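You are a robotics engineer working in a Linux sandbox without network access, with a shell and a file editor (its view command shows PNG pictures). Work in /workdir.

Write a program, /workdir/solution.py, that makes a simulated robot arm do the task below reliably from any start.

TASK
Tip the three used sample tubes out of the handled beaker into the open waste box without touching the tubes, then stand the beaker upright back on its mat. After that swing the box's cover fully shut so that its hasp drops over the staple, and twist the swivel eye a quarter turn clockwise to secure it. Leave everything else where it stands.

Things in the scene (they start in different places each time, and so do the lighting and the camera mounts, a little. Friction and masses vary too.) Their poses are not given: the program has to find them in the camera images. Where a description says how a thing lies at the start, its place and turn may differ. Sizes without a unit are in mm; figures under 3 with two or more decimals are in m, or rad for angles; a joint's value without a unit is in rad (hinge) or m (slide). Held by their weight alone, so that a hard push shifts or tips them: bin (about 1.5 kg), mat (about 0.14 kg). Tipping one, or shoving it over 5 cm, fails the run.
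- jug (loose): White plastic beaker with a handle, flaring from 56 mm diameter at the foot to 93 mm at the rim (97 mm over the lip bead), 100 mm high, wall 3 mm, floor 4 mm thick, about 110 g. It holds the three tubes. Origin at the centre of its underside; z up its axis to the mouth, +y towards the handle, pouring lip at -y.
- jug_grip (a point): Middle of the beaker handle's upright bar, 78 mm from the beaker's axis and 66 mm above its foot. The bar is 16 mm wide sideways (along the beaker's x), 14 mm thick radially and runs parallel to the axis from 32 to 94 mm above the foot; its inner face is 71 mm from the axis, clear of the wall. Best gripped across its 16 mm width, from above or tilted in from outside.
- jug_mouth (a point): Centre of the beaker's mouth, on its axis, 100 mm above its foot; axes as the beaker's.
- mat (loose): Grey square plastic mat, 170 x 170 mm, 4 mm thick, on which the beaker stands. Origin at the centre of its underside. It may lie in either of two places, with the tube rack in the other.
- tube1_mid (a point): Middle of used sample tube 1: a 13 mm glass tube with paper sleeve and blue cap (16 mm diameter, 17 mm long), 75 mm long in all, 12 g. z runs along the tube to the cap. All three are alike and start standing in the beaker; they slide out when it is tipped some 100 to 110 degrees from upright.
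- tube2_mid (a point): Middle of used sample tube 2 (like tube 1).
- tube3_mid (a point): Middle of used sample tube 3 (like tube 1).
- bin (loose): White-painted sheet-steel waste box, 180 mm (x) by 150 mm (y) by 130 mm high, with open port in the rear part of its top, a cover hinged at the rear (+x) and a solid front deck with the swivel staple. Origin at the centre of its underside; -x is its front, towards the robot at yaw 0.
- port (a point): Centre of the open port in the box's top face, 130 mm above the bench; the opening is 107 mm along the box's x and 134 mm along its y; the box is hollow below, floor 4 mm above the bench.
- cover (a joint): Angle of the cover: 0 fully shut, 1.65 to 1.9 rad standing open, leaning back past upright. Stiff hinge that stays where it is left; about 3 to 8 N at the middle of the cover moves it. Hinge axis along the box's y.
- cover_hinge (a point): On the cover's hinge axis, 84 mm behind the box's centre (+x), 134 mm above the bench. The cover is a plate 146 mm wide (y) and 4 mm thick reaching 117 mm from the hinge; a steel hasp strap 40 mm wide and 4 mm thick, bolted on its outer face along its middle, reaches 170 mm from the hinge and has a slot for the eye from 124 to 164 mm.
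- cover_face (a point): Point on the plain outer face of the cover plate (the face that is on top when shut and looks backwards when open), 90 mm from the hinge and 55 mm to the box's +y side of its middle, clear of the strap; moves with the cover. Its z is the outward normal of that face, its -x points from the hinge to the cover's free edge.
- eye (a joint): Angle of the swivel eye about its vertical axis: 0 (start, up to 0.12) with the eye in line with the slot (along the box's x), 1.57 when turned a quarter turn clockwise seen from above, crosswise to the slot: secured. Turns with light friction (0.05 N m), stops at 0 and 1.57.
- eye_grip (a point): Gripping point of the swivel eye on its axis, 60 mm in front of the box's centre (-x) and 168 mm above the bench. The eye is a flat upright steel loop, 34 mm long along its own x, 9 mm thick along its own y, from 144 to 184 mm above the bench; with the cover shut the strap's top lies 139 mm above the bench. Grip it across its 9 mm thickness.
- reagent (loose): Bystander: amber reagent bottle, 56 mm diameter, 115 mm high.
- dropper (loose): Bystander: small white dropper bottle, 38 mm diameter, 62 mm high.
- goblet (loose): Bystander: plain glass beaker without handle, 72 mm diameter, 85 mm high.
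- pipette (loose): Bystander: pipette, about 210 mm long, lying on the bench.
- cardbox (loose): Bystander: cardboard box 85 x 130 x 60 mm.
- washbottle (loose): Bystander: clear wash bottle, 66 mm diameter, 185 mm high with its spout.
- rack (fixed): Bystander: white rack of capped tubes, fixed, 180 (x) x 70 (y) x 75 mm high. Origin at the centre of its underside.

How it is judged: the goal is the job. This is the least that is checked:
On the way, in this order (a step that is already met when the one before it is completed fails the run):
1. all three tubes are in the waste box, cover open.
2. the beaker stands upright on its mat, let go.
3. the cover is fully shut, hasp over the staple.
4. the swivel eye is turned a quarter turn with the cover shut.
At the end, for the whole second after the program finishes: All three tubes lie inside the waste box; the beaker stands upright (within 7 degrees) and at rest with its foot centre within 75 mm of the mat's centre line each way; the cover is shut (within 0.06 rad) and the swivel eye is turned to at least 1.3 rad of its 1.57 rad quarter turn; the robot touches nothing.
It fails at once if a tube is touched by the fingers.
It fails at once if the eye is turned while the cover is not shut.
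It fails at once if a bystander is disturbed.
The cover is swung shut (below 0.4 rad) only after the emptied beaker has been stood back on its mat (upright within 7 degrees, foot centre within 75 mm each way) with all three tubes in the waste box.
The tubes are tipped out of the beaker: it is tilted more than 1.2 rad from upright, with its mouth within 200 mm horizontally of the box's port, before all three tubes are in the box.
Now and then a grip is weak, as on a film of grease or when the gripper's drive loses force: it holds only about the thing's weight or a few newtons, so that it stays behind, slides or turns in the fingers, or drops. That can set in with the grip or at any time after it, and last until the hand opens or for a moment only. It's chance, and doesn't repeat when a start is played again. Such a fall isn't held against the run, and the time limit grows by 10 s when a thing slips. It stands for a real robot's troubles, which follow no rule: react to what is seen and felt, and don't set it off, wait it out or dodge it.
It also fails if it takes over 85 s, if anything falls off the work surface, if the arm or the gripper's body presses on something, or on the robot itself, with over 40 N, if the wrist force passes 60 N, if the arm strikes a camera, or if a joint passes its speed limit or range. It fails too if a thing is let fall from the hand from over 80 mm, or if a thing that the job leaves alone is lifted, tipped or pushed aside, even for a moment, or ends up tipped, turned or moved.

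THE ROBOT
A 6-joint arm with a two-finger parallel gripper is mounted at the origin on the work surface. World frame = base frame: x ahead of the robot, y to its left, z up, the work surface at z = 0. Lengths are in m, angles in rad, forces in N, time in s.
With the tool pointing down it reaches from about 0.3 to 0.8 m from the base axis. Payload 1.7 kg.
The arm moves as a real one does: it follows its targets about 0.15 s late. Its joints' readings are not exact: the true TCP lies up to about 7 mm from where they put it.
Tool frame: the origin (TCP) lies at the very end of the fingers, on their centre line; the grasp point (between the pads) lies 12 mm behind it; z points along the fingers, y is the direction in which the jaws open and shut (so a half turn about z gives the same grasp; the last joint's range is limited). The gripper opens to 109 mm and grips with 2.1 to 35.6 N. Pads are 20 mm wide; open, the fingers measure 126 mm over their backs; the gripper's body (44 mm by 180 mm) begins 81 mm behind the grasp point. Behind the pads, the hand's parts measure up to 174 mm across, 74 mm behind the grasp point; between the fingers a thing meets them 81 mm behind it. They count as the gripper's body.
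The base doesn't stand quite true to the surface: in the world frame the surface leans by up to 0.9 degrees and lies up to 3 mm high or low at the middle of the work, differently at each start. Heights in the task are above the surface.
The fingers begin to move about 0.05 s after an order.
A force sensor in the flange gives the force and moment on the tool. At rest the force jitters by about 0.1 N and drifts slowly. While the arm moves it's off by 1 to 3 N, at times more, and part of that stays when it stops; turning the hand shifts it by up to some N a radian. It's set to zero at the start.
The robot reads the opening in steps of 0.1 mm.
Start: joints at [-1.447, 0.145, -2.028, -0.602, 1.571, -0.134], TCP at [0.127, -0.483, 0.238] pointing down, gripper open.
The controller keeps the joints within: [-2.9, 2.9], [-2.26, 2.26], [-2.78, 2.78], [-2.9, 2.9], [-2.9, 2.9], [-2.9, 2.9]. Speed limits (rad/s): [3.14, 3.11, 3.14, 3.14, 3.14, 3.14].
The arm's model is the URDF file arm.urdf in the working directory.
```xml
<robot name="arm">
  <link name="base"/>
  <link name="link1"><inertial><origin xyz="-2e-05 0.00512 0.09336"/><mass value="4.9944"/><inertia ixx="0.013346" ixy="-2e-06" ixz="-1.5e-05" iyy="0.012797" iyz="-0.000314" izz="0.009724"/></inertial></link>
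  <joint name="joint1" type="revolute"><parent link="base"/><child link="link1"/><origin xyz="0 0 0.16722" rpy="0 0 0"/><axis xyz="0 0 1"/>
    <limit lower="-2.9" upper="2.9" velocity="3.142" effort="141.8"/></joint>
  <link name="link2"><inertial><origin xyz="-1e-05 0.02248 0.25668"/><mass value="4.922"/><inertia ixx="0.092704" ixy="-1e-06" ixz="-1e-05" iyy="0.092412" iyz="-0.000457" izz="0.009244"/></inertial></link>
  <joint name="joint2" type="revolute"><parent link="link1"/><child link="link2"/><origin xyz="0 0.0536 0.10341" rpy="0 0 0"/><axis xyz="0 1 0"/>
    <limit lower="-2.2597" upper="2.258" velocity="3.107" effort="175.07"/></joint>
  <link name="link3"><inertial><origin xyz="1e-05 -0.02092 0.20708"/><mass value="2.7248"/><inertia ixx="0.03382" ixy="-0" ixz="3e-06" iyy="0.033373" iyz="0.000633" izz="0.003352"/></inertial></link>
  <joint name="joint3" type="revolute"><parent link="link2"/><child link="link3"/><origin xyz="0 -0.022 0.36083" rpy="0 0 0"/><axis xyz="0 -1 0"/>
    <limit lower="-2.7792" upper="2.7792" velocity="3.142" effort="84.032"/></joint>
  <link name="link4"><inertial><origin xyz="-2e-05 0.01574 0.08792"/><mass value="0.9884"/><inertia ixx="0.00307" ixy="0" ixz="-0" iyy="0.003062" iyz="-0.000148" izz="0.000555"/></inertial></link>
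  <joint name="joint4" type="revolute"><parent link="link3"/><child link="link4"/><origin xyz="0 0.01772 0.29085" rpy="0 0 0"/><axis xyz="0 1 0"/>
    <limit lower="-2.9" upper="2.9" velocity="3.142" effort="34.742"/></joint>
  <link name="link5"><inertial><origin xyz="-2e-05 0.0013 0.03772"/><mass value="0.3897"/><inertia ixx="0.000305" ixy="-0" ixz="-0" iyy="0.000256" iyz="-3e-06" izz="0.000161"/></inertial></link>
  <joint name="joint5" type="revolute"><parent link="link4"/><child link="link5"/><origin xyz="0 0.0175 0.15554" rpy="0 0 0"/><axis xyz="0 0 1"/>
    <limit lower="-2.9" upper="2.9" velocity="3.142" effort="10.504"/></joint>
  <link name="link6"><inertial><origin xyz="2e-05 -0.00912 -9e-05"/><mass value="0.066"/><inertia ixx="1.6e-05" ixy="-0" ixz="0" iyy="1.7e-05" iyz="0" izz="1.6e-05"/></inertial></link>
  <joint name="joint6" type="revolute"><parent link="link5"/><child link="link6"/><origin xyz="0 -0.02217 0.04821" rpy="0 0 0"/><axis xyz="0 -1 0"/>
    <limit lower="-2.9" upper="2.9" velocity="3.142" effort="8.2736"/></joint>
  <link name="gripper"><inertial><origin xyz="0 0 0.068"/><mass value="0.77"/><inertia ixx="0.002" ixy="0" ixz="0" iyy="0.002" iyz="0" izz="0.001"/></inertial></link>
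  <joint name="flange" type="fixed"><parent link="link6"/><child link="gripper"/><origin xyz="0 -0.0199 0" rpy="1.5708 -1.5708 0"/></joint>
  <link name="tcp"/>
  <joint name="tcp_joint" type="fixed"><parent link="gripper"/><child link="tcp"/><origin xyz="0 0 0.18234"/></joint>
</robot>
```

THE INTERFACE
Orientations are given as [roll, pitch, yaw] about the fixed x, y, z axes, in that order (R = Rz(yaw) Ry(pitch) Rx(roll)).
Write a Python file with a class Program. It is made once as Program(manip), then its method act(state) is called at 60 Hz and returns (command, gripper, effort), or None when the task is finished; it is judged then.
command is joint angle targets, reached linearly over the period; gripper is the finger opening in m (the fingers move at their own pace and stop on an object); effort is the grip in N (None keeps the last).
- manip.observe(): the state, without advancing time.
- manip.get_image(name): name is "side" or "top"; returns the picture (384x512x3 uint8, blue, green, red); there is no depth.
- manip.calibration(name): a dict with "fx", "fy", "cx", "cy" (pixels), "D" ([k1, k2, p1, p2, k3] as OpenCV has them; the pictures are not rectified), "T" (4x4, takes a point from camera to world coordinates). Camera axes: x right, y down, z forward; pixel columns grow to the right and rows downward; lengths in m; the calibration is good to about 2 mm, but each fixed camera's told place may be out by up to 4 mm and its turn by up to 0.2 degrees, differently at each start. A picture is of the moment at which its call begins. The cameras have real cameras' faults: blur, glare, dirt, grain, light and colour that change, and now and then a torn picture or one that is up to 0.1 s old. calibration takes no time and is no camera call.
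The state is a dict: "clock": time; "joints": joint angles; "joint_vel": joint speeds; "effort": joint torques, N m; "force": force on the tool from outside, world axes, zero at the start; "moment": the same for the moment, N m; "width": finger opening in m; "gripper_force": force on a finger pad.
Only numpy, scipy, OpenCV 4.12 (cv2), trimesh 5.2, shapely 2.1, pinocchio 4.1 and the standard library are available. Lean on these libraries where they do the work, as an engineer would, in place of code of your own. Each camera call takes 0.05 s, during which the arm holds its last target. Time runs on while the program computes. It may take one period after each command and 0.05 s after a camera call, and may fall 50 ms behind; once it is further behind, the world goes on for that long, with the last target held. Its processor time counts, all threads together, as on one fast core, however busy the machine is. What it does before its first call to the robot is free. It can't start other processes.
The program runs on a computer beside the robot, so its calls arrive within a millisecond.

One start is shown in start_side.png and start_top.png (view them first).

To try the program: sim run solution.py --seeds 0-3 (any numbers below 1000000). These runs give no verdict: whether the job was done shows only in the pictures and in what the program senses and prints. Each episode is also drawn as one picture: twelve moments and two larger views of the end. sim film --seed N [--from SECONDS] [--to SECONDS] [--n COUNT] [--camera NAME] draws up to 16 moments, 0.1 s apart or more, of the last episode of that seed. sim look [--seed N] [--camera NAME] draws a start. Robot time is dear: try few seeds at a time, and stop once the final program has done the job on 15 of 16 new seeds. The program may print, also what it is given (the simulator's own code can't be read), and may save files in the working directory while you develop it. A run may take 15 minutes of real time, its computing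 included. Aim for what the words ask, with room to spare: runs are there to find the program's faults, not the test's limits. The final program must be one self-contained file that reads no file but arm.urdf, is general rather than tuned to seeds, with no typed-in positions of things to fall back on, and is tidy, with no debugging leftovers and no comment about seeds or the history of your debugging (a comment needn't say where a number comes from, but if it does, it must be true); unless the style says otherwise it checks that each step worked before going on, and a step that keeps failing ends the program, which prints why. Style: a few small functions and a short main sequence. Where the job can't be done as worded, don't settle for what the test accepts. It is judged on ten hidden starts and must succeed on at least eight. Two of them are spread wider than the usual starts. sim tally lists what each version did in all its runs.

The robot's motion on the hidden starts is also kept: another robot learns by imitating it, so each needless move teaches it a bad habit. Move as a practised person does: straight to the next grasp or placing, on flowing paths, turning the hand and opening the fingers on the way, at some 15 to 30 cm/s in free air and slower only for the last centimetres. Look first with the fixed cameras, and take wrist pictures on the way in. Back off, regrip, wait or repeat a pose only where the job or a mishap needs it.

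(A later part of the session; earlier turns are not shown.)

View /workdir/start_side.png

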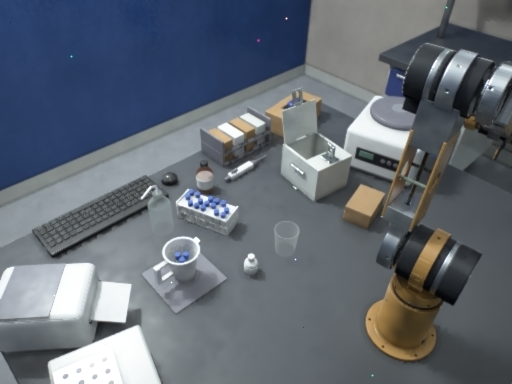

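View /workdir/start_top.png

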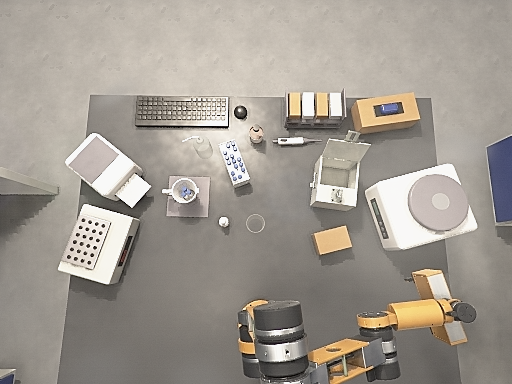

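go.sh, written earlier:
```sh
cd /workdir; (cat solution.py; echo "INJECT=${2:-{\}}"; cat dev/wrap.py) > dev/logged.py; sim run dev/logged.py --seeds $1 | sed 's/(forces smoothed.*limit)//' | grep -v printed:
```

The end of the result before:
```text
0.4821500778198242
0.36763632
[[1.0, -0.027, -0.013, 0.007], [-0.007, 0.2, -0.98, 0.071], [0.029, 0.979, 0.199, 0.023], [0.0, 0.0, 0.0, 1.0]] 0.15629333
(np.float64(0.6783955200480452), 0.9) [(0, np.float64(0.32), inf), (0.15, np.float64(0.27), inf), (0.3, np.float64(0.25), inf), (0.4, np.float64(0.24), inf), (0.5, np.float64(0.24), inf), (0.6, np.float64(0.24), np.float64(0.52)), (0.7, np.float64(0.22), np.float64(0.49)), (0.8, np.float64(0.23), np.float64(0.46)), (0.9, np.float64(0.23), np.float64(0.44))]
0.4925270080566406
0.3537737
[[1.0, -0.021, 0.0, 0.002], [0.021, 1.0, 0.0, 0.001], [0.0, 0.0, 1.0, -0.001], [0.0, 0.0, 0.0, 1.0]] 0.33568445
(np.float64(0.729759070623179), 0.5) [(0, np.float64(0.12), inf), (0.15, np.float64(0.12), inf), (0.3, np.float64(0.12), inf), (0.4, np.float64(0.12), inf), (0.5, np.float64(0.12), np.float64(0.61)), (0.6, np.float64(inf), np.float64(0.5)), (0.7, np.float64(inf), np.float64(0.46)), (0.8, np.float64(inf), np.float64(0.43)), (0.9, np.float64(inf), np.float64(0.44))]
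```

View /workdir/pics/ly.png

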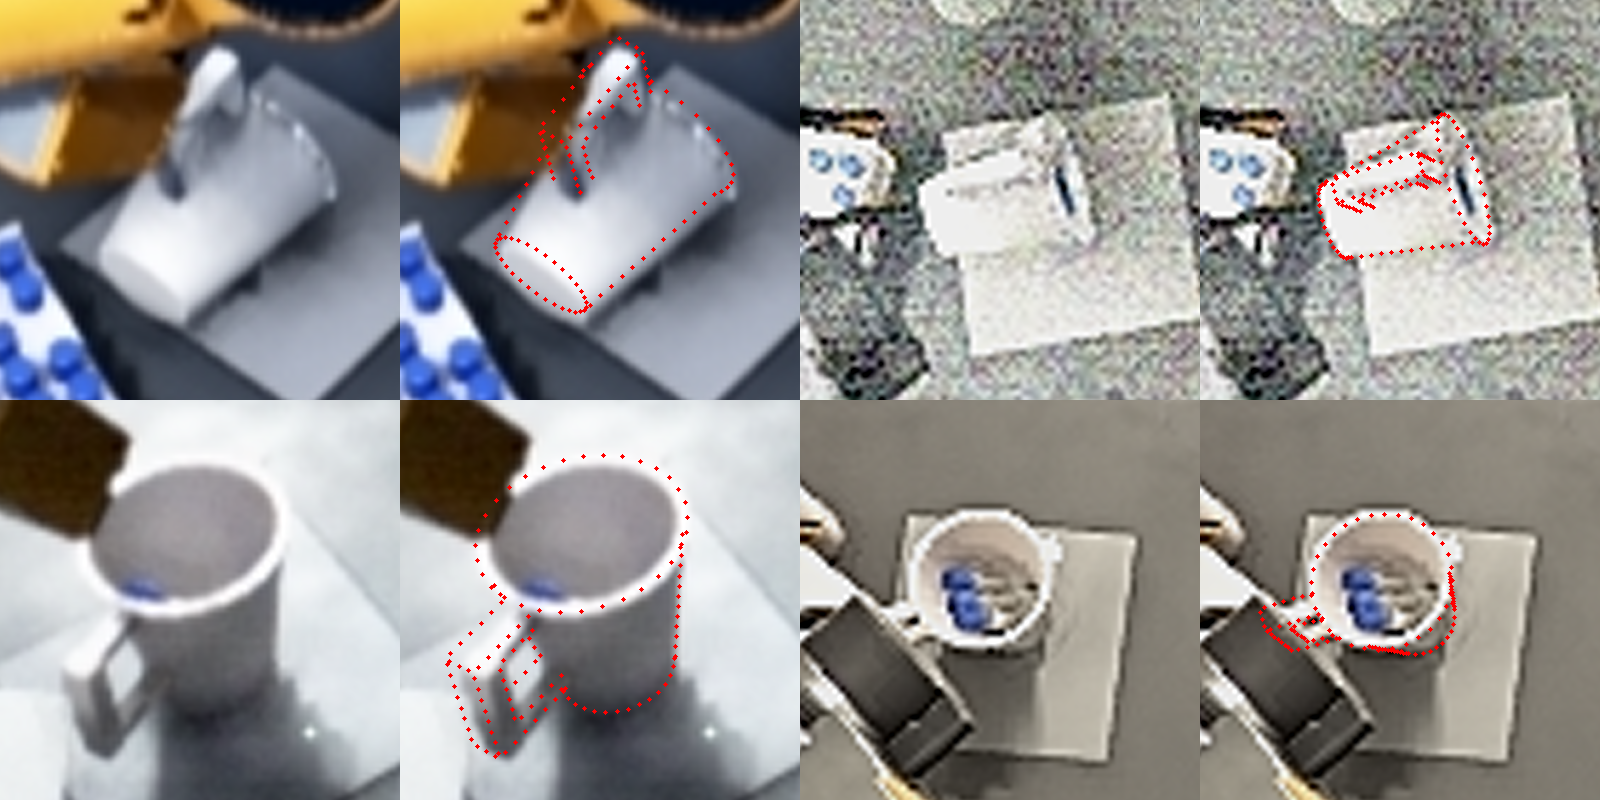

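```bash
cd /workdir; python3 - <<'E'
import sys; sys.path.insert(0,'dev')
from an import *
for i in range(28):
    d=pickle.load(open('data/s%d.pkl'%i,'rb'))
    if i==0: print(type(d), d.keys() if hasattr(d,'keys') else len(d), {k:type(v) for k,v in d.items()})
    break
E
grep -ln "data/s" dev/*.py; grep -n "data/s" -A3 dev/*.py | head -40
```

```bash
cd /workdir; bash dev/go.sh 9 "{'0.234300':('carry_out_and_back',3.8,99,3.5)}"; sim tally | tail -2; python3 dev/an.py 2
```

```text
<class 'dict'> dict_keys(['st', 'side_cal', 'top_cal', 'side', 'top']) {'st': <class 'dict'>, 'side_cal': <class 'dict'>, 'top_cal': <class 'dict'>, 'side': <class 'list'>, 'top': <class 'list'>}
dev/cov.py
dev/hd.py
dev/k2.py
dev/k3.py
dev/mont.py
dev/off.py
dev/rect.py
dev/sw.py
dev/tv.py
dev/wb.py
dev/z.py
dev/cov.py:17:    p=Program(M(pickle.load(open(f'data/s{i}.pkl','rb')))); p.survey(); print(i,p.bottle[:2,3],*go(p.start,p.box,p.bottle,p.cover))
dev/cov.py-18-rng=np.random.default_rng(0)
dev/cov.py-19-for e in (0,1):
dev/cov.py-20-  C=Counter()
--
dev/hd.py:26:d=pickle.load(open('data/s17.pkl','rb'))['top'][0]; b=pickle.load(open('data/run_0.246963.pkl','rb'))[1]['end'][1]['top']
dev/hd.py-27-ims+=[cv2.resize(x[180:280,290:390],(400,400)) for x in (d,b)]
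dev/hd.py-28-cv2.imwrite('pics/z.png',np.vstack([np.hstack(ims[i:i+4]) for i in (0,4,8)]))
--
dev/k2.py:3:d=pickle.load(open('data/s2.pkl','rb'))
dev/k2.py-4-def tri(a,b):
dev/k2.py-5-    W=[];P=[]
dev/k2.py-6-    for n,p in(('side',a),('top',(b[0]-1024,b[1]))):
--
dev/k3.py:3:d=pickle.load(open('data/s2.pkl','rb'))
dev/k3.py-4-def tri(a,b):
dev/k3.py-5-    W=[];P=[]
dev/k3.py-6-    for n,p in(('side',a),('top',(b[0]-1024,b[1]))):
--
dev/mont.py:2:D=[pickle.load(open(f'data/s{i}.pkl','rb')) for i in range(20)]
dev/mont.py-3-def mont(ims,c): return np.vstack([np.hstack(ims[i:i+c]) for i in range(0,len(ims),c)])
dev/mont.py-4-for n,(y0,y1,x0,x1) in dict(top=(100,290,120,400),side=(80,330,100,400)).items():
dev/mont.py-5-    ims=[cv2.putText(cv2.resize(d[n][0][y0:y1,x0:x1],None,fx=1.6,fy=1.6,interpolation=cv2.INTER_CUBIC),str(i),(5,20),0,.7,(0,0,255),2) for i,d in enumerate(D)]
--
dev/off.py:10:    p=Program(M(pickle.load(open(f'data/s{i}.pkl','rb')))); t=time.process_time(); p.survey(); t1=time.process_time()
dev/off.py-11-    G,P=plan_pour(p.home,p.box,p.bottle); t2=time.process_time()
dev/off.py-12-    q=np.array([-1.447, 0.145, -2.028, -0.602, 1.571, -0.134]); via=between(fk(q),p.home@G,.4); via[:3,3]=apply(p.box,(-.13,0,.25))
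dev/off.py-13-    a=joint_path(q,[(via,.3),(raised(p.home@G,.135),.3),(p.home@G,.3)]); t3=time.process_time(); b=joint_path(a[-1],[(T@G,.2) for T in [raised(p.home,.135)]+P]); t4=time.process_time()
--
dev/rect.py:3:m=M(pickle.load(open('data/s2.pkl','rb')));V=[View(m,n,5) for n in ('side','top')]
dev/rect.py-4-cv2.imwrite('pics/z.png',np.hstack([cv2.resize(v.image,None,fx=2,fy=2,interpolation=cv2.INTER_CUBIC) for v in V]))
--
dev/sw.py:7:V={i:[View(M(pickle.load(open(f'data/s{i}.pkl','rb'))),n,2) for n in CAMERAS] for i in range(28)}
dev/sw.py-8-rows=[np.hstack([rect(v,.7,-.3,z) for z in (.15,.18,.21)]+[rect(v,.75,.75,z) for z in (.11,.135)]) for v in V[2]]
dev/sw.py-9-rows+=[np.hstack([rect(V[i][1],.7,-.3,.18) for i in I[:3]]+[rect(V[i][1],.75,.75,.12) for i in I[3:]]) for I in ((0,8,9,27,10),(14,6,17,6,3))]
dev/sw.py-10-cv2.imwrite('pics/z.png',np.vstack(rows))
--
dev/tv.py:18:    m=M(pickle.load(open(f'data/s{i}.pkl','rb')))
dev/tv.py-19-    t=time.process_time(); V=[View(m,n,3) for n in ('side','top')]; t1=time.process_time()
dev/tv.py-20-    J=find_jug(V); t2=time.process_time(); B=find_box(V); t3=time.process_time()
```

```text
seed 9: ran (49.98 s, 1.35 s of it while the program computed)
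  peaks : {'wrist_N': 19.92, 'joint_speed': 0.51}
    INJECT ('carry_out_and_back', 3.8, 99, 3.5) 10.0
    Slip: the beaker turned in the fingers during the pour
    0.234300 take_@0.0 carry@6.2 pitch@11.5=-0.65 bring@11.5 stand@17.3 pitch@17.3=1.04 inspe@23.3 take_@24.5 carry@26.8 pitch@32.1=0.00 pitcht@35.6=0.00 inspe@37.5 shut_@37.5 turn_@43.4 eye[-0.  0.  2.] Wmin 1.19
seed 9 drawn, picture: /workdir/pics/film_73_9.png
1 run
version 21, dev/logged.py: 1 runs, on seeds 9; peak wrist force 20 N, highest fall 57 mm, largest shift of a thing to be left alone 0 mm
The program as it stands hasn't run.
0.209718 box moved [4. 0.] 0.007 jug score 0.45/0.43 blue -0.007/0.174 [0.54 0.36] 0.29 [ 0.53 -0.23] -0.07
0.234300 box moved [ 3. -1.] 0.016 jug score 0.48/0.26 blue 0.000/0.095 [0.52 0.18] 0.29 [ 0.41 -0.3 ] 0.11
```

```bash
cd /workdir; python3 - <<'E'
import sys; sys.path.insert(0,'dev')
from an import *
for i in range(28):
    d=pickle.load(open('data/s%d.pkl'%i,'rb')); cal={n:d[n+'_cal'] for n in CAMERAS}
    V=[View(M(d[n][0],cal),n) for n in CAMERAS]; J=find_jug(V); K=find_slipped_jug(V,J)
    print(i,round(abs(J-K).max(),3),end='; ')
E
(cat solution.py; echo "INJECT={'0.209718':('carry_out_and_back',1.7,99,2.1)}"; cat dev/wrap.py; cat <<'E'
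_su=Program.stand_up
def su(s,p):
    for c in _su(s,p):
        if s.effort<3: return
        yield c
Program.stand_up=su
E
) > dev/logged.py; sim run dev/logged.py --seeds 27; sim tally | tail -2; sim film --seed 27 --from 13 --to 28 --n 16 --camera side
```

```text
0 0.021; 1 0.02; 2 0.0; 3 0.013; 4 0.003; 5 0.001; 6 0.003; 7 0.002; 8 0.01; 9 0.002; 10 0.02; 11 0.013; 12 0.01; 13 0.007; 14 0.027; 15 0.01; 16 0.0; 17 0.003; 18 0.0; 19 0.01; 20 0.003; 21 0.003; 22 0.003; 23 0.003; 24 0.003; 25 0.003; 26 0.003; 27 0.0; seed 27: ran (17.17 s, 1.57 s of it while the program computed)
  peaks (forces smoothed over 0.04 s; joint_speed as a share of its limit): {'wrist_N': 7.99, 'joint_speed': 0.31}
  printed:
    INJECT ('carry_out_and_back', 1.7, 99, 2.1) 8.675
    Slip: the beaker lurched in the fingers
    Stopped: the arm cannot both take the handle and reach the pour without hitting something
    0.209718 take_@0.0 carry@7.0 bring@8.7 stand@11.2 pitch@11.2=1.17 inspe@14.2 Wmin 1.86
seed 27 drawn, picture: /workdir/pics/film_74_27.png
1 run
version 22, dev/logged.py: 1 runs, on seeds 27; peak wrist force 8 N, highest fall 10 mm, largest shift of a thing to be left alone 0 mm
The program as it stands hasn't run.
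picture: /workdir/pics/part_5_27.png
```

```bash
cd /workdir; python3 dev/ly.py 0.209718
```

View /workdir/pics/ly.png

```text
0.3879821300506592
0.41396713
[[1.0, 0.001, -0.007, 0.007], [-0.007, 0.199, -0.98, -0.021], [0.0, 0.98, 0.199, 0.024], [0.0, 0.0, 0.0, 1.0]] -0.011774439
(inf, 0) [(0, inf, inf), (0.15, inf, inf), (0.3, inf, inf), (0.4, inf, inf), (0.5, inf, np.float64(0.62)), (0.6, inf, np.float64(0.51)), (0.7, inf, np.float64(0.47)), (0.8, inf, np.float64(0.43)), (0.9, inf, np.float64(0.44))]
```

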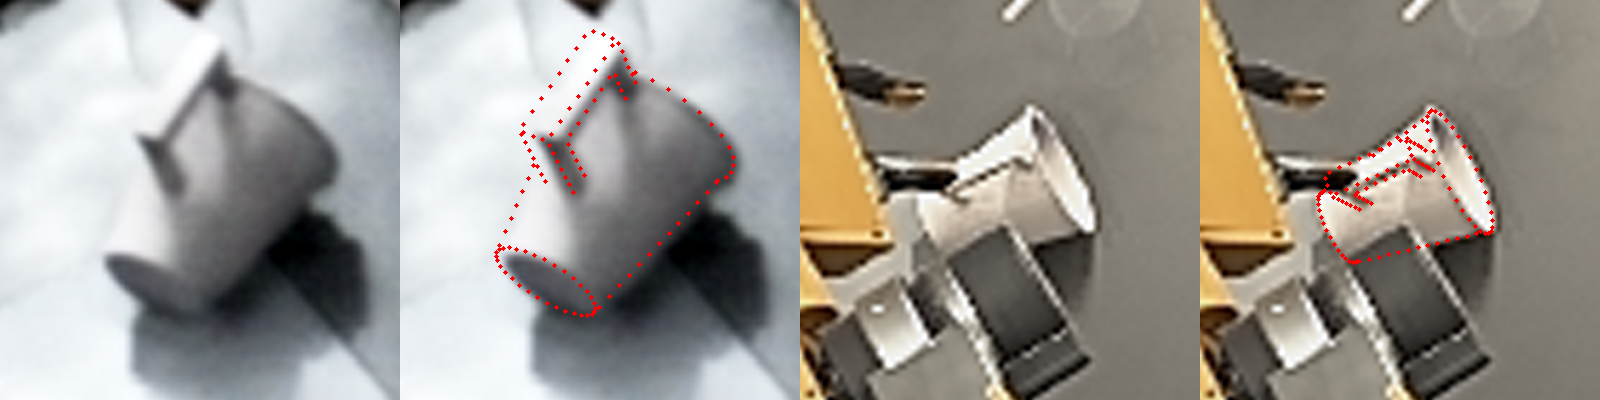

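```bash
cd /workdir; (cat solution.py; echo "INJECT={'0.234300':('carry_out_and_back',1.7,99,2.5)}"; cat dev/wrap.py; cat <<'E'
_su=Program.stand_up
def su(s,p):
    for c in _su(s,pose(0.085*s.home[:3,1])@p):
        if s.effort<3: return
        yield c
Program.stand_up=su
E
) > dev/logged.py; sim run dev/logged.py --seeds 9; sim tally | tail -2; python3 dev/an.py 1
```

```text
seed 9: ran (40.78 s, 1.22 s of it while the program computed)
  peaks (forces smoothed over 0.04 s; joint_speed as a share of its limit): {'wrist_N': 19.92, 'joint_speed': 0.51}
  printed:
    INJECT ('carry_out_and_back', 1.7, 99, 2.5) 7.65
    Slip: the beaker lurched in the fingers
    0.234300 take_@0.0 carry@6.0 bring@7.7 stand@10.2 pitch@10.2=1.04 inspe@12.6 take_@13.5 carry@16.4 pitch@22.9=0.00 pitcht@26.4=0.00 inspe@28.3 shut_@28.3 turn_@34.2 eye[-0.  0.  2.] Wmin 1.75
seed 9 drawn, picture: /workdir/pics/film_75_9.png
1 run
version 23, dev/logged.py: 1 runs, on seeds 9; peak wrist force 20 N, highest fall 55 mm, largest shift of a thing to be left alone 0 mm
The program as it stands hasn't run.
0.234300 box moved [ 3. -1.] 0.012 jug score 0.45/0.25 blue 0.000/0.094 [0.52 0.18] 0.25 [ 0.41 -0.3 ] 0.11
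```

View /workdir/pics/film_75_9.png

```bash
cd /workdir; awk 'length>120{print FNR": "$0}' solution.py; python3 - <<'E'
import re,ast
s=open('solution.py').read()
names={n.name for n in ast.walk(ast.parse(s)) if isinstance(n,(ast.FunctionDef,ast.ClassDef))}|{n.id for n in ast.walk(ast.parse(s)) if isinstance(n,ast.Name) and isinstance(n.ctx,ast.Store)}
print([n for n in names if len(re.findall(r'\b'+n+r'\b',s))<2])
E
```

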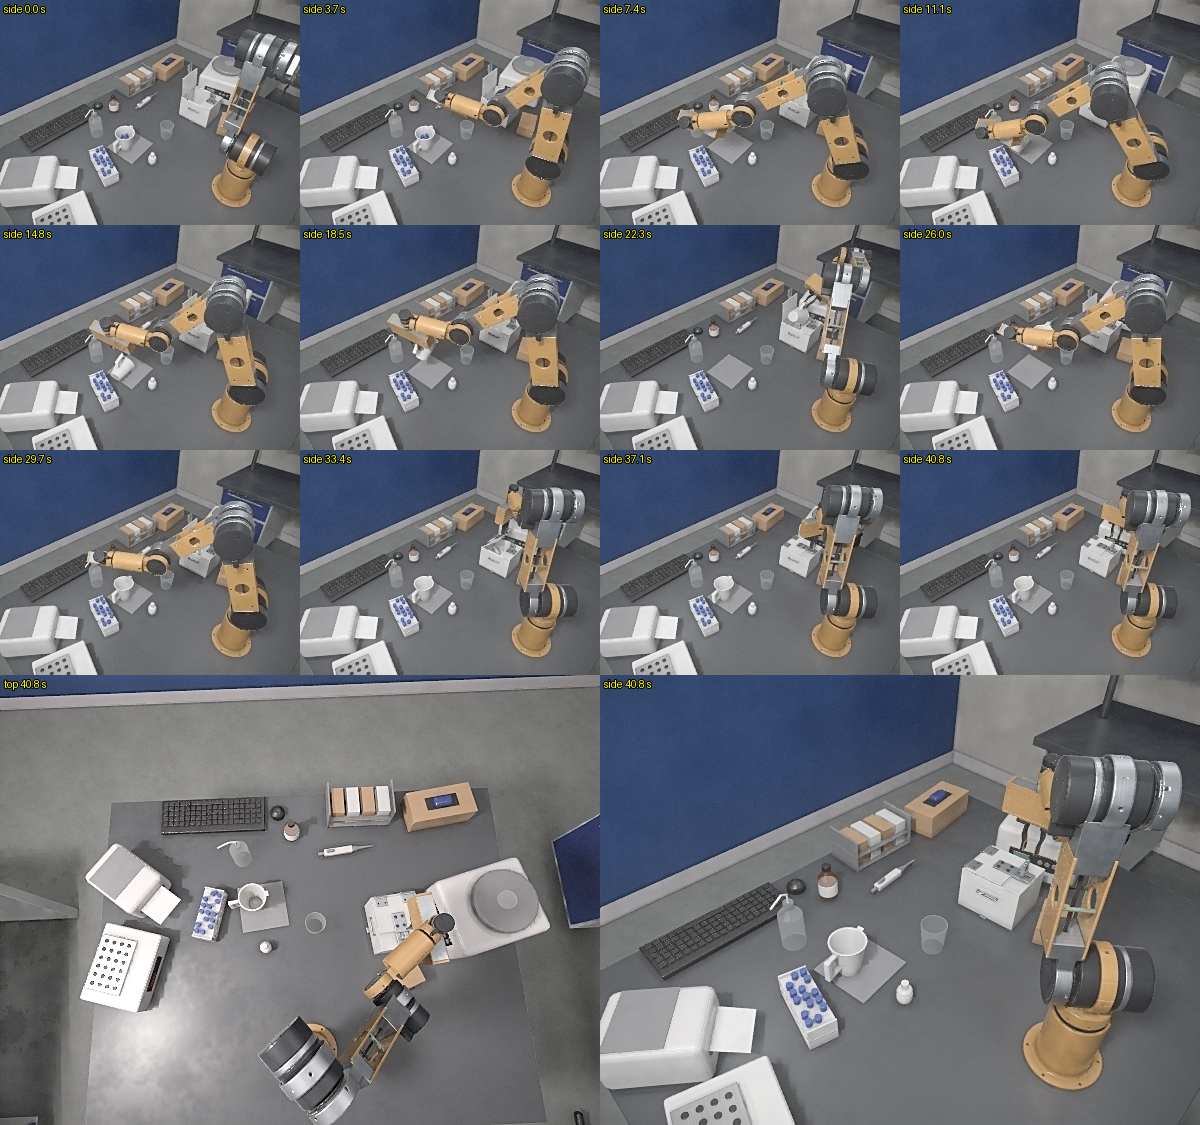

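```text
198:         scores = np.array([v.match(e, pose(p + shifts) @ turns[:, None], blur) for v, e, p in zip(views, edges, places)])
245:     """The wash bottle, the one bystander tall enough to meet the hand or the lifted beaker. Its white spout shows best."""
290: ARM.jointPlacements[1].translation += np.array([0.004, -0.001, 0.003])   # the hand's mean offset from the cameras' frame
330:     floor = np.select([y < -0.49, y < -0.38, (y > 0.475) & (x > 0.47), (y > 0.47) | (x > 0.71)], [0.195, 0.175, 0.133, 0.124], 0.1)
347:     return np.transpose([np.convolve(np.interp(ticks, times, j), window / window.sum(), "valid") for j in np.transpose(qs)])
351:     """The beaker's poses and speeds from beside the box to tipped 120 degrees, the rim's lowest point dipping into the port."""
629:         yield from self.move(*[(pose(p - arc[last] * (1, 1, 0) + h * Z) @ over, 0.06) for p, h in zip(arc[last::-1], slid)])
657:         arc = [(on_strap(a, r), 0.13) for a, r in ((1.57, 0.152), (1.3, 0.149), (1.05, 0.143), (0.8, 0.132), (0.5, 0.112), (0.06, 0.098))]
661:         stopped = yield from self.move(*arc, (raised(on_strap(0, 0.098), -0.02), 0.025), until=lambda: self.state["force"][2] - free > 10)
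['Program', 'act']
```

```bash
cd /workdir; PYTHONPATH=dev python3 - <<'E'
from ed import *
rep("turns[:, None], blur) for v, e, p in zip(views, edges, places)])","turns[:, None], blur)\n                           for v, e, p in zip(views, edges, places)])")
rep('The wash bottle, the one bystander tall enough to meet the hand or the lifted beaker. Its white spout shows best.','The wash bottle, which is tall enough to meet the hand or the lifted beaker. Its white spout shows best.')
rep("ARM.jointPlacements[1].translation += np.array([0.004, -0.001, 0.003])   # the hand's mean offset from the cameras' frame","# The hand's mean offset from where the cameras see it.\nARM.jointPlacements[1].translation += np.array([0.004, -0.001, 0.003])")
rep("(x > 0.71)], [0.195","(x > 0.71)],\n                      [0.195")
rep('"valid") for j in np.transpose(qs)])','"valid")\n                         for j in np.transpose(qs)])')
rep("tipped 120 degrees, the rim's lowest point dipping into the port.","tipped 120 degrees, the rim dipping into the port.")
rep("        yield from self.move(*[(pose(p - arc[last] * (1, 1, 0) + h * Z) @ over, 0.06) for p, h in zip(arc[last::-1], slid)])",
"        shifts = arc[last::-1] - arc[last] * (1, 1, 0) + np.outer(slid, Z)\n        yield from self.move(*[(T, 0.06) for T in pose(shifts) @ over])")
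rep("        arc = [(on_strap(a, r), 0.13) for a, r in ((1.57, 0.152), (1.3, 0.149), (1.05, 0.143), (0.8, 0.132), (0.5, 0.112), (0.06, 0.098))]",
"        stages = (1.57, 0.152), (1.3, 0.149), (1.05, 0.143), (0.8, 0.132), (0.5, 0.112), (0.06, 0.098)\n        arc = [(on_strap(*stage), 0.13) for stage in stages] + [(raised(on_strap(0, 0.098), -0.02), 0.025)]")
rep("self.move(*arc, (raised(on_strap(0, 0.098), -0.02), 0.025), until","self.move(*arc, until")
save()
E
sim run solution.py --seeds 100-103; sim tally | tail -2; sim film --seed 100 --from 17 --to 40 --n 2 --camera top; python3 -c "
import cv2,glob,os
f=sorted(glob.glob('pics/part_*'),key=os.path.getmtime)[-1]; print(cv2.imread(f).shape)"
```

```text
seed 100: ran (27.97 s, 1.28 s of it while the program computed)
  peaks (forces smoothed over 0.04 s; joint_speed as a share of its limit): {'wrist_N': 19.45, 'joint_speed': 0.51}
seed 101: ran (28.41 s, 0.79 s of it while the program computed)
  peaks (forces smoothed over 0.04 s; joint_speed as a share of its limit): {'wrist_N': 19.93, 'joint_speed': 0.5}
seed 102: ran (32.27 s, 1.29 s of it while the program computed)
  peaks (forces smoothed over 0.04 s; joint_speed as a share of its limit): {'wrist_N': 16.26, 'joint_speed': 0.51}
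seed 103: ran (28.53 s, 1.0 s of it while the program computed)
  peaks (forces smoothed over 0.04 s; joint_speed as a share of its limit): {'wrist_N': 21.85, 'joint_speed': 0.51}
seed 100 drawn, picture: /workdir/pics/film_79_100.png
seed 101 drawn, picture: /workdir/pics/film_79_101.png
seed 102 drawn, picture: /workdir/pics/film_79_102.png
seed 103 drawn, picture: /workdir/pics/film_79_103.png
4 run
version 23, dev/logged.py: 1 runs, on seeds 9; peak wrist force 20 N, highest fall 55 mm, largest shift of a thing to be left alone 0 mm
version 24, solution.py as it stands: 4 runs, on seeds 100-103; peak wrist force 22 N, highest fall 63 mm, largest shift of a thing to be left alone 0 mm
picture: /workdir/pics/part_6_100.png
(450, 1200, 3)
```

```bash
cd /workdir; cat > dev/chk.py <<'E'
import sys,cv2,glob,os,subprocess,numpy as np
rows=[]
def c(im,x0,x1,y0,y1,H=380):
    a=im[y0:y1,x0:x1]; return cv2.resize(a,(round(H*(x1-x0)/(y1-y0)),H),interpolation=cv2.INTER_CUBIC)
for a in sys.argv[1:]:
    s,t=a.split(':'); t=float(t)
    f=cv2.imread(sorted(glob.glob(f'pics/film_*_{s}.png'),key=os.path.getmtime)[-1])[675:]
    p=cv2.imread(subprocess.run(f'sim film --seed {s} --from {t-13.5} --to {t-12.5} --n 2 --camera top',shell=True,capture_output=True,text=True).stdout.split()[-1])
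    rows.append(cv2.putText(np.hstack([c(p,325,455,165,295),c(f,130,470,130,350),c(f,920,1070,130,280),c(f,740,900,200,360)]),s,(5,25),0,.9,(0,0,255),2))
cv2.imwrite('pics/chk.png',np.vstack(rows))
E
python3 dev/chk.py 100:28 101:28.4 102:32.3 103:28.5
```

View /workdir/pics/chk.png

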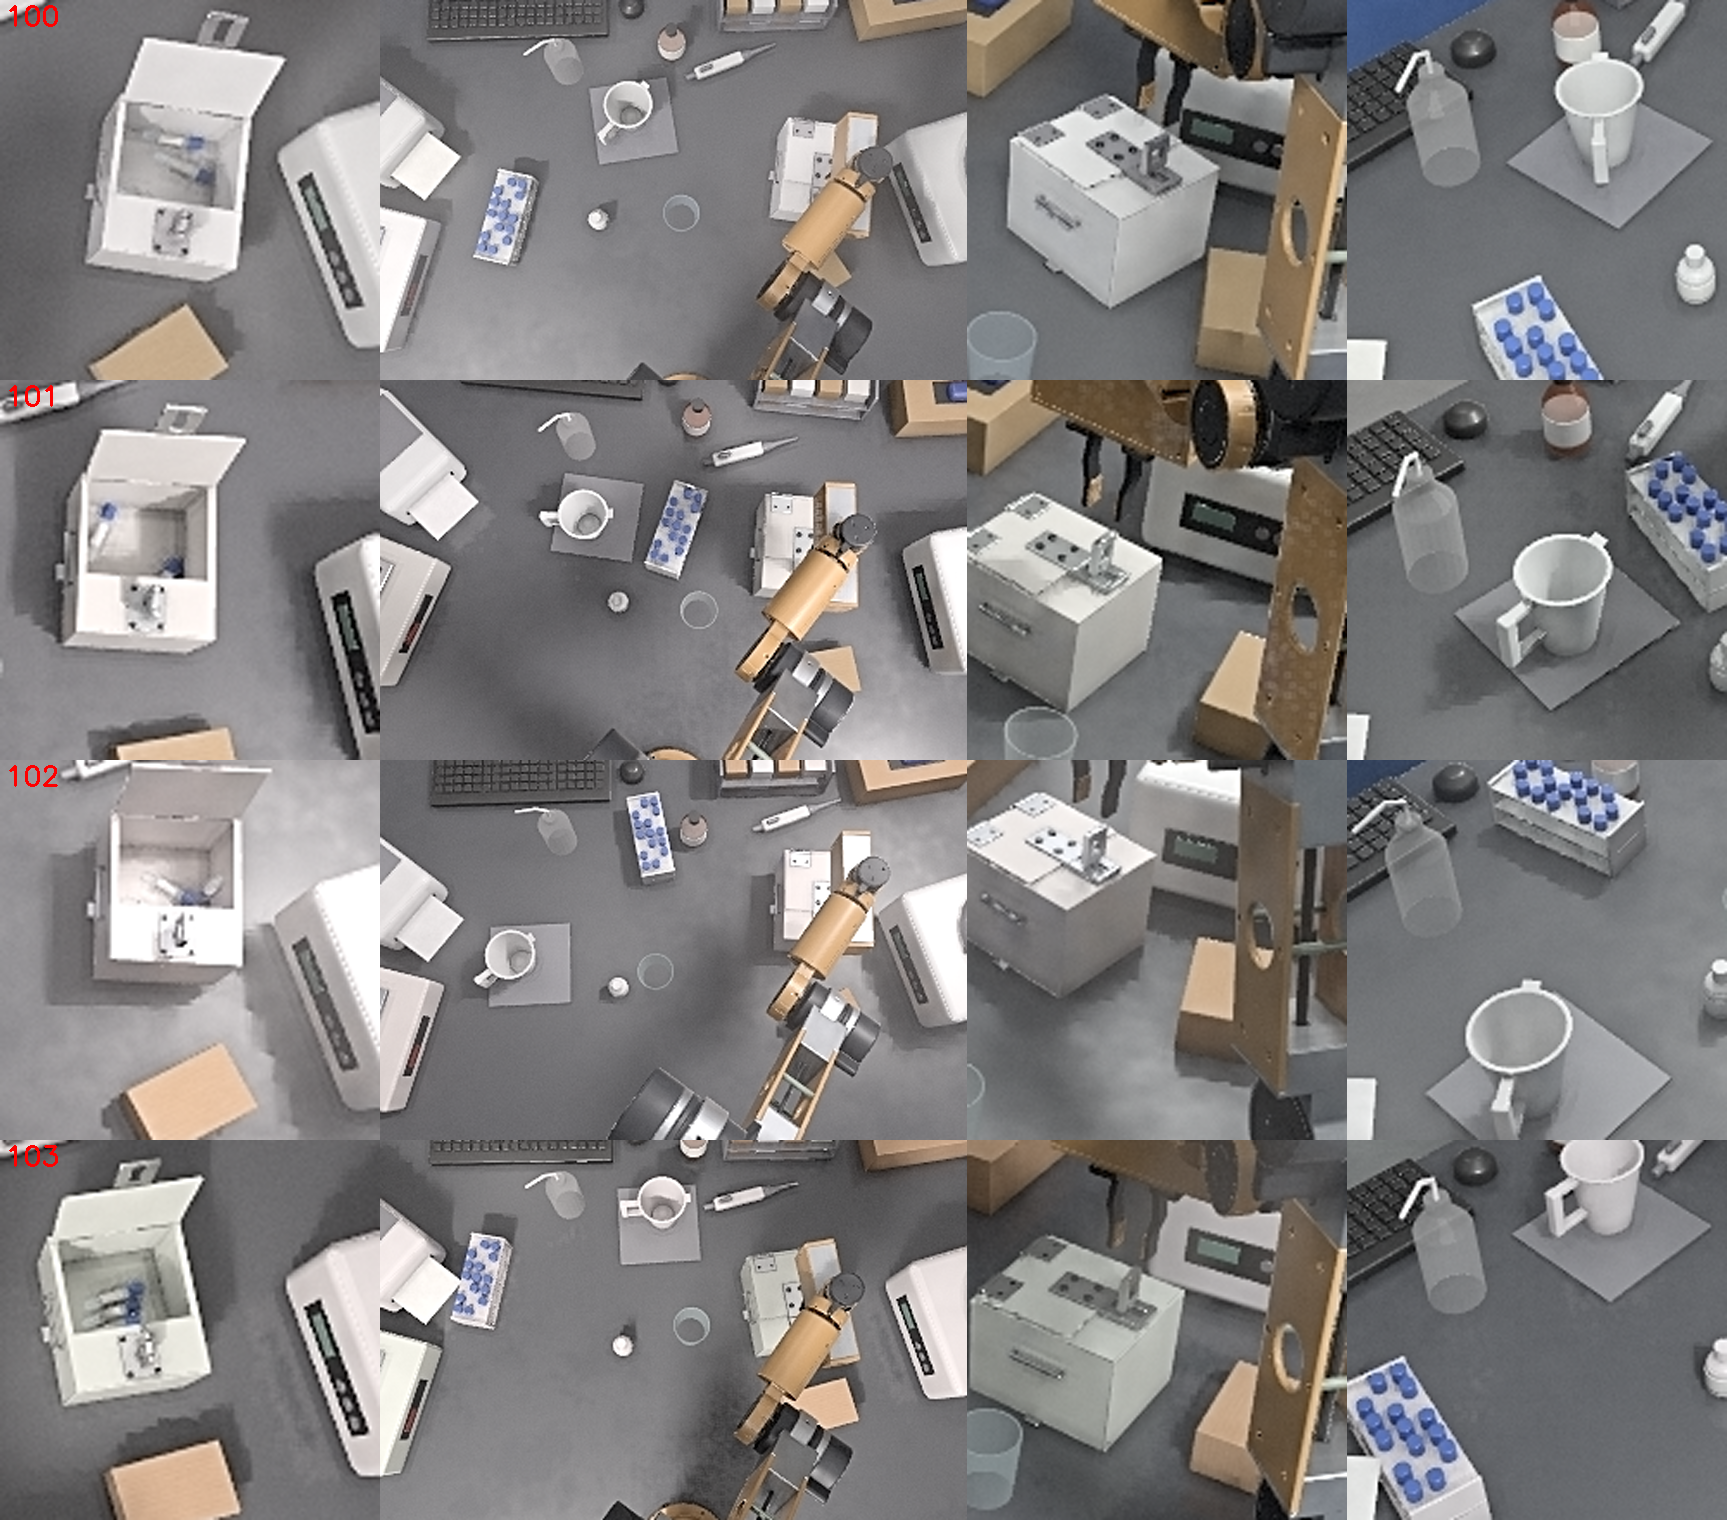

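```bash
cd /workdir; cat > dev/fin.sh <<'E'
cd /workdir; sim run solution.py --seeds $1 | sed 's/(forces smoothed.*limit)//' | grep -v drawn | tee /tmp/o; sim tally | tail -1; python3 dev/chk.py $(sed -nE 's/^seed ([0-9]+): .*\(([0-9.]+) s,.*/\1:\2/p' /tmp/o)
E
bash dev/fin.sh 104-107
```

View /workdir/pics/chk.png

```text
seed 104: ran (28.41 s, 0.92 s of it while the program computed)
  peaks : {'wrist_N': 16.42, 'joint_speed': 0.51}
seed 105: ran (29.94 s, 1.66 s of it while the program computed)
  peaks : {'wrist_N': 15.47, 'joint_speed': 0.5}
seed 106: ran (28.51 s, 1.32 s of it while the program computed)
  peaks : {'wrist_N': 18.44, 'joint_speed': 0.5}
seed 107: ran (30.29 s, 0.96 s of it while the program computed)
  peaks : {'wrist_N': 18.27, 'joint_speed': 0.51}
4 run
version 24, solution.py as it stands: 8 runs, on seeds 100-107; peak wrist force 22 N, highest fall 67 mm, largest shift of a thing to be left alone 0 mm
```

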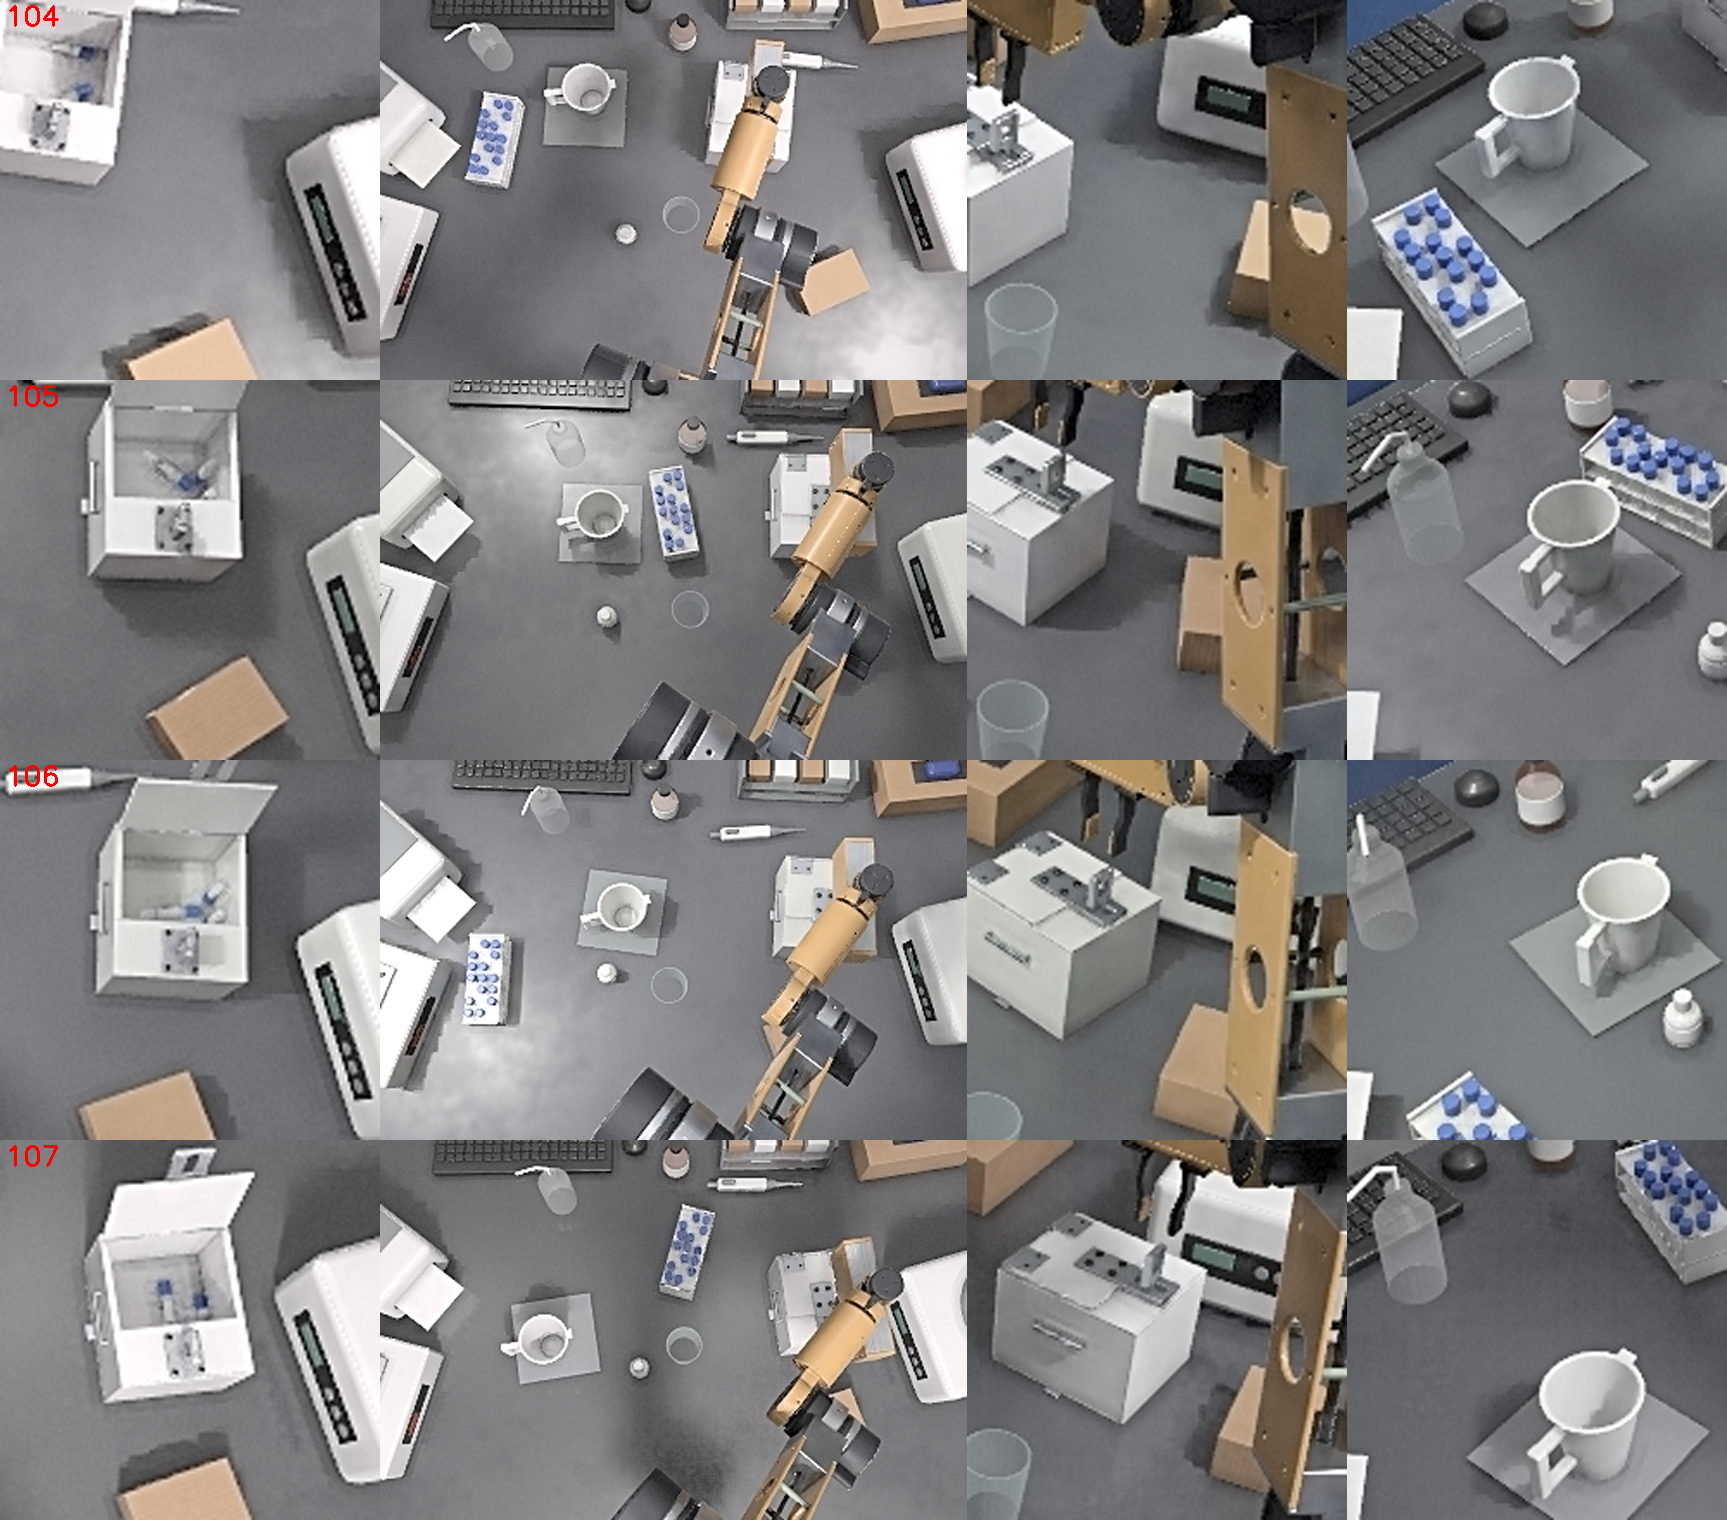

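```bash
cd /workdir; bash dev/fin.sh 108-111
```

View /workdir/pics/chk.png

```text
seed 108: ran (29.78 s, 1.17 s of it while the program computed)
  peaks : {'wrist_N': 16.79, 'joint_speed': 0.5}
seed 109: ran (27.47 s, 1.15 s of it while the program computed)
  peaks : {'wrist_N': 19.59, 'joint_speed': 0.49}
seed 110: ran (3.47 s, 1.97 s of it while the program computed)
  peaks : {'wrist_N': 0.06, 'joint_speed': 0.0}
  printed:
    Stopped: the arm cannot both take the handle and reach the pour without hitting something
seed 111: ran (27.76 s, 0.64 s of it while the program computed)
  peaks : {'wrist_N': 16.63, 'joint_speed': 0.51}
4 run
version 24, solution.py as it stands: 12 runs, on seeds 100-111; peak wrist force 22 N, highest fall 67 mm, largest shift of a thing to be left alone 0 mm
Traceback (most recent call last):
  File "/workdir/dev/chk.py", line 7, in <module>
    f=cv2.imread(sorted(glob.glob(f'pics/film_*_{s}.png'),key=os.path.getmtime)[-1])[675:]
                 ~~~~~~~~~~~~~~~~~~~~~~~~~~~~~~~~~~~~~~~~~~~~~~~~~~~~~~~~~~~~~~^^^^
IndexError: list index out of range
```

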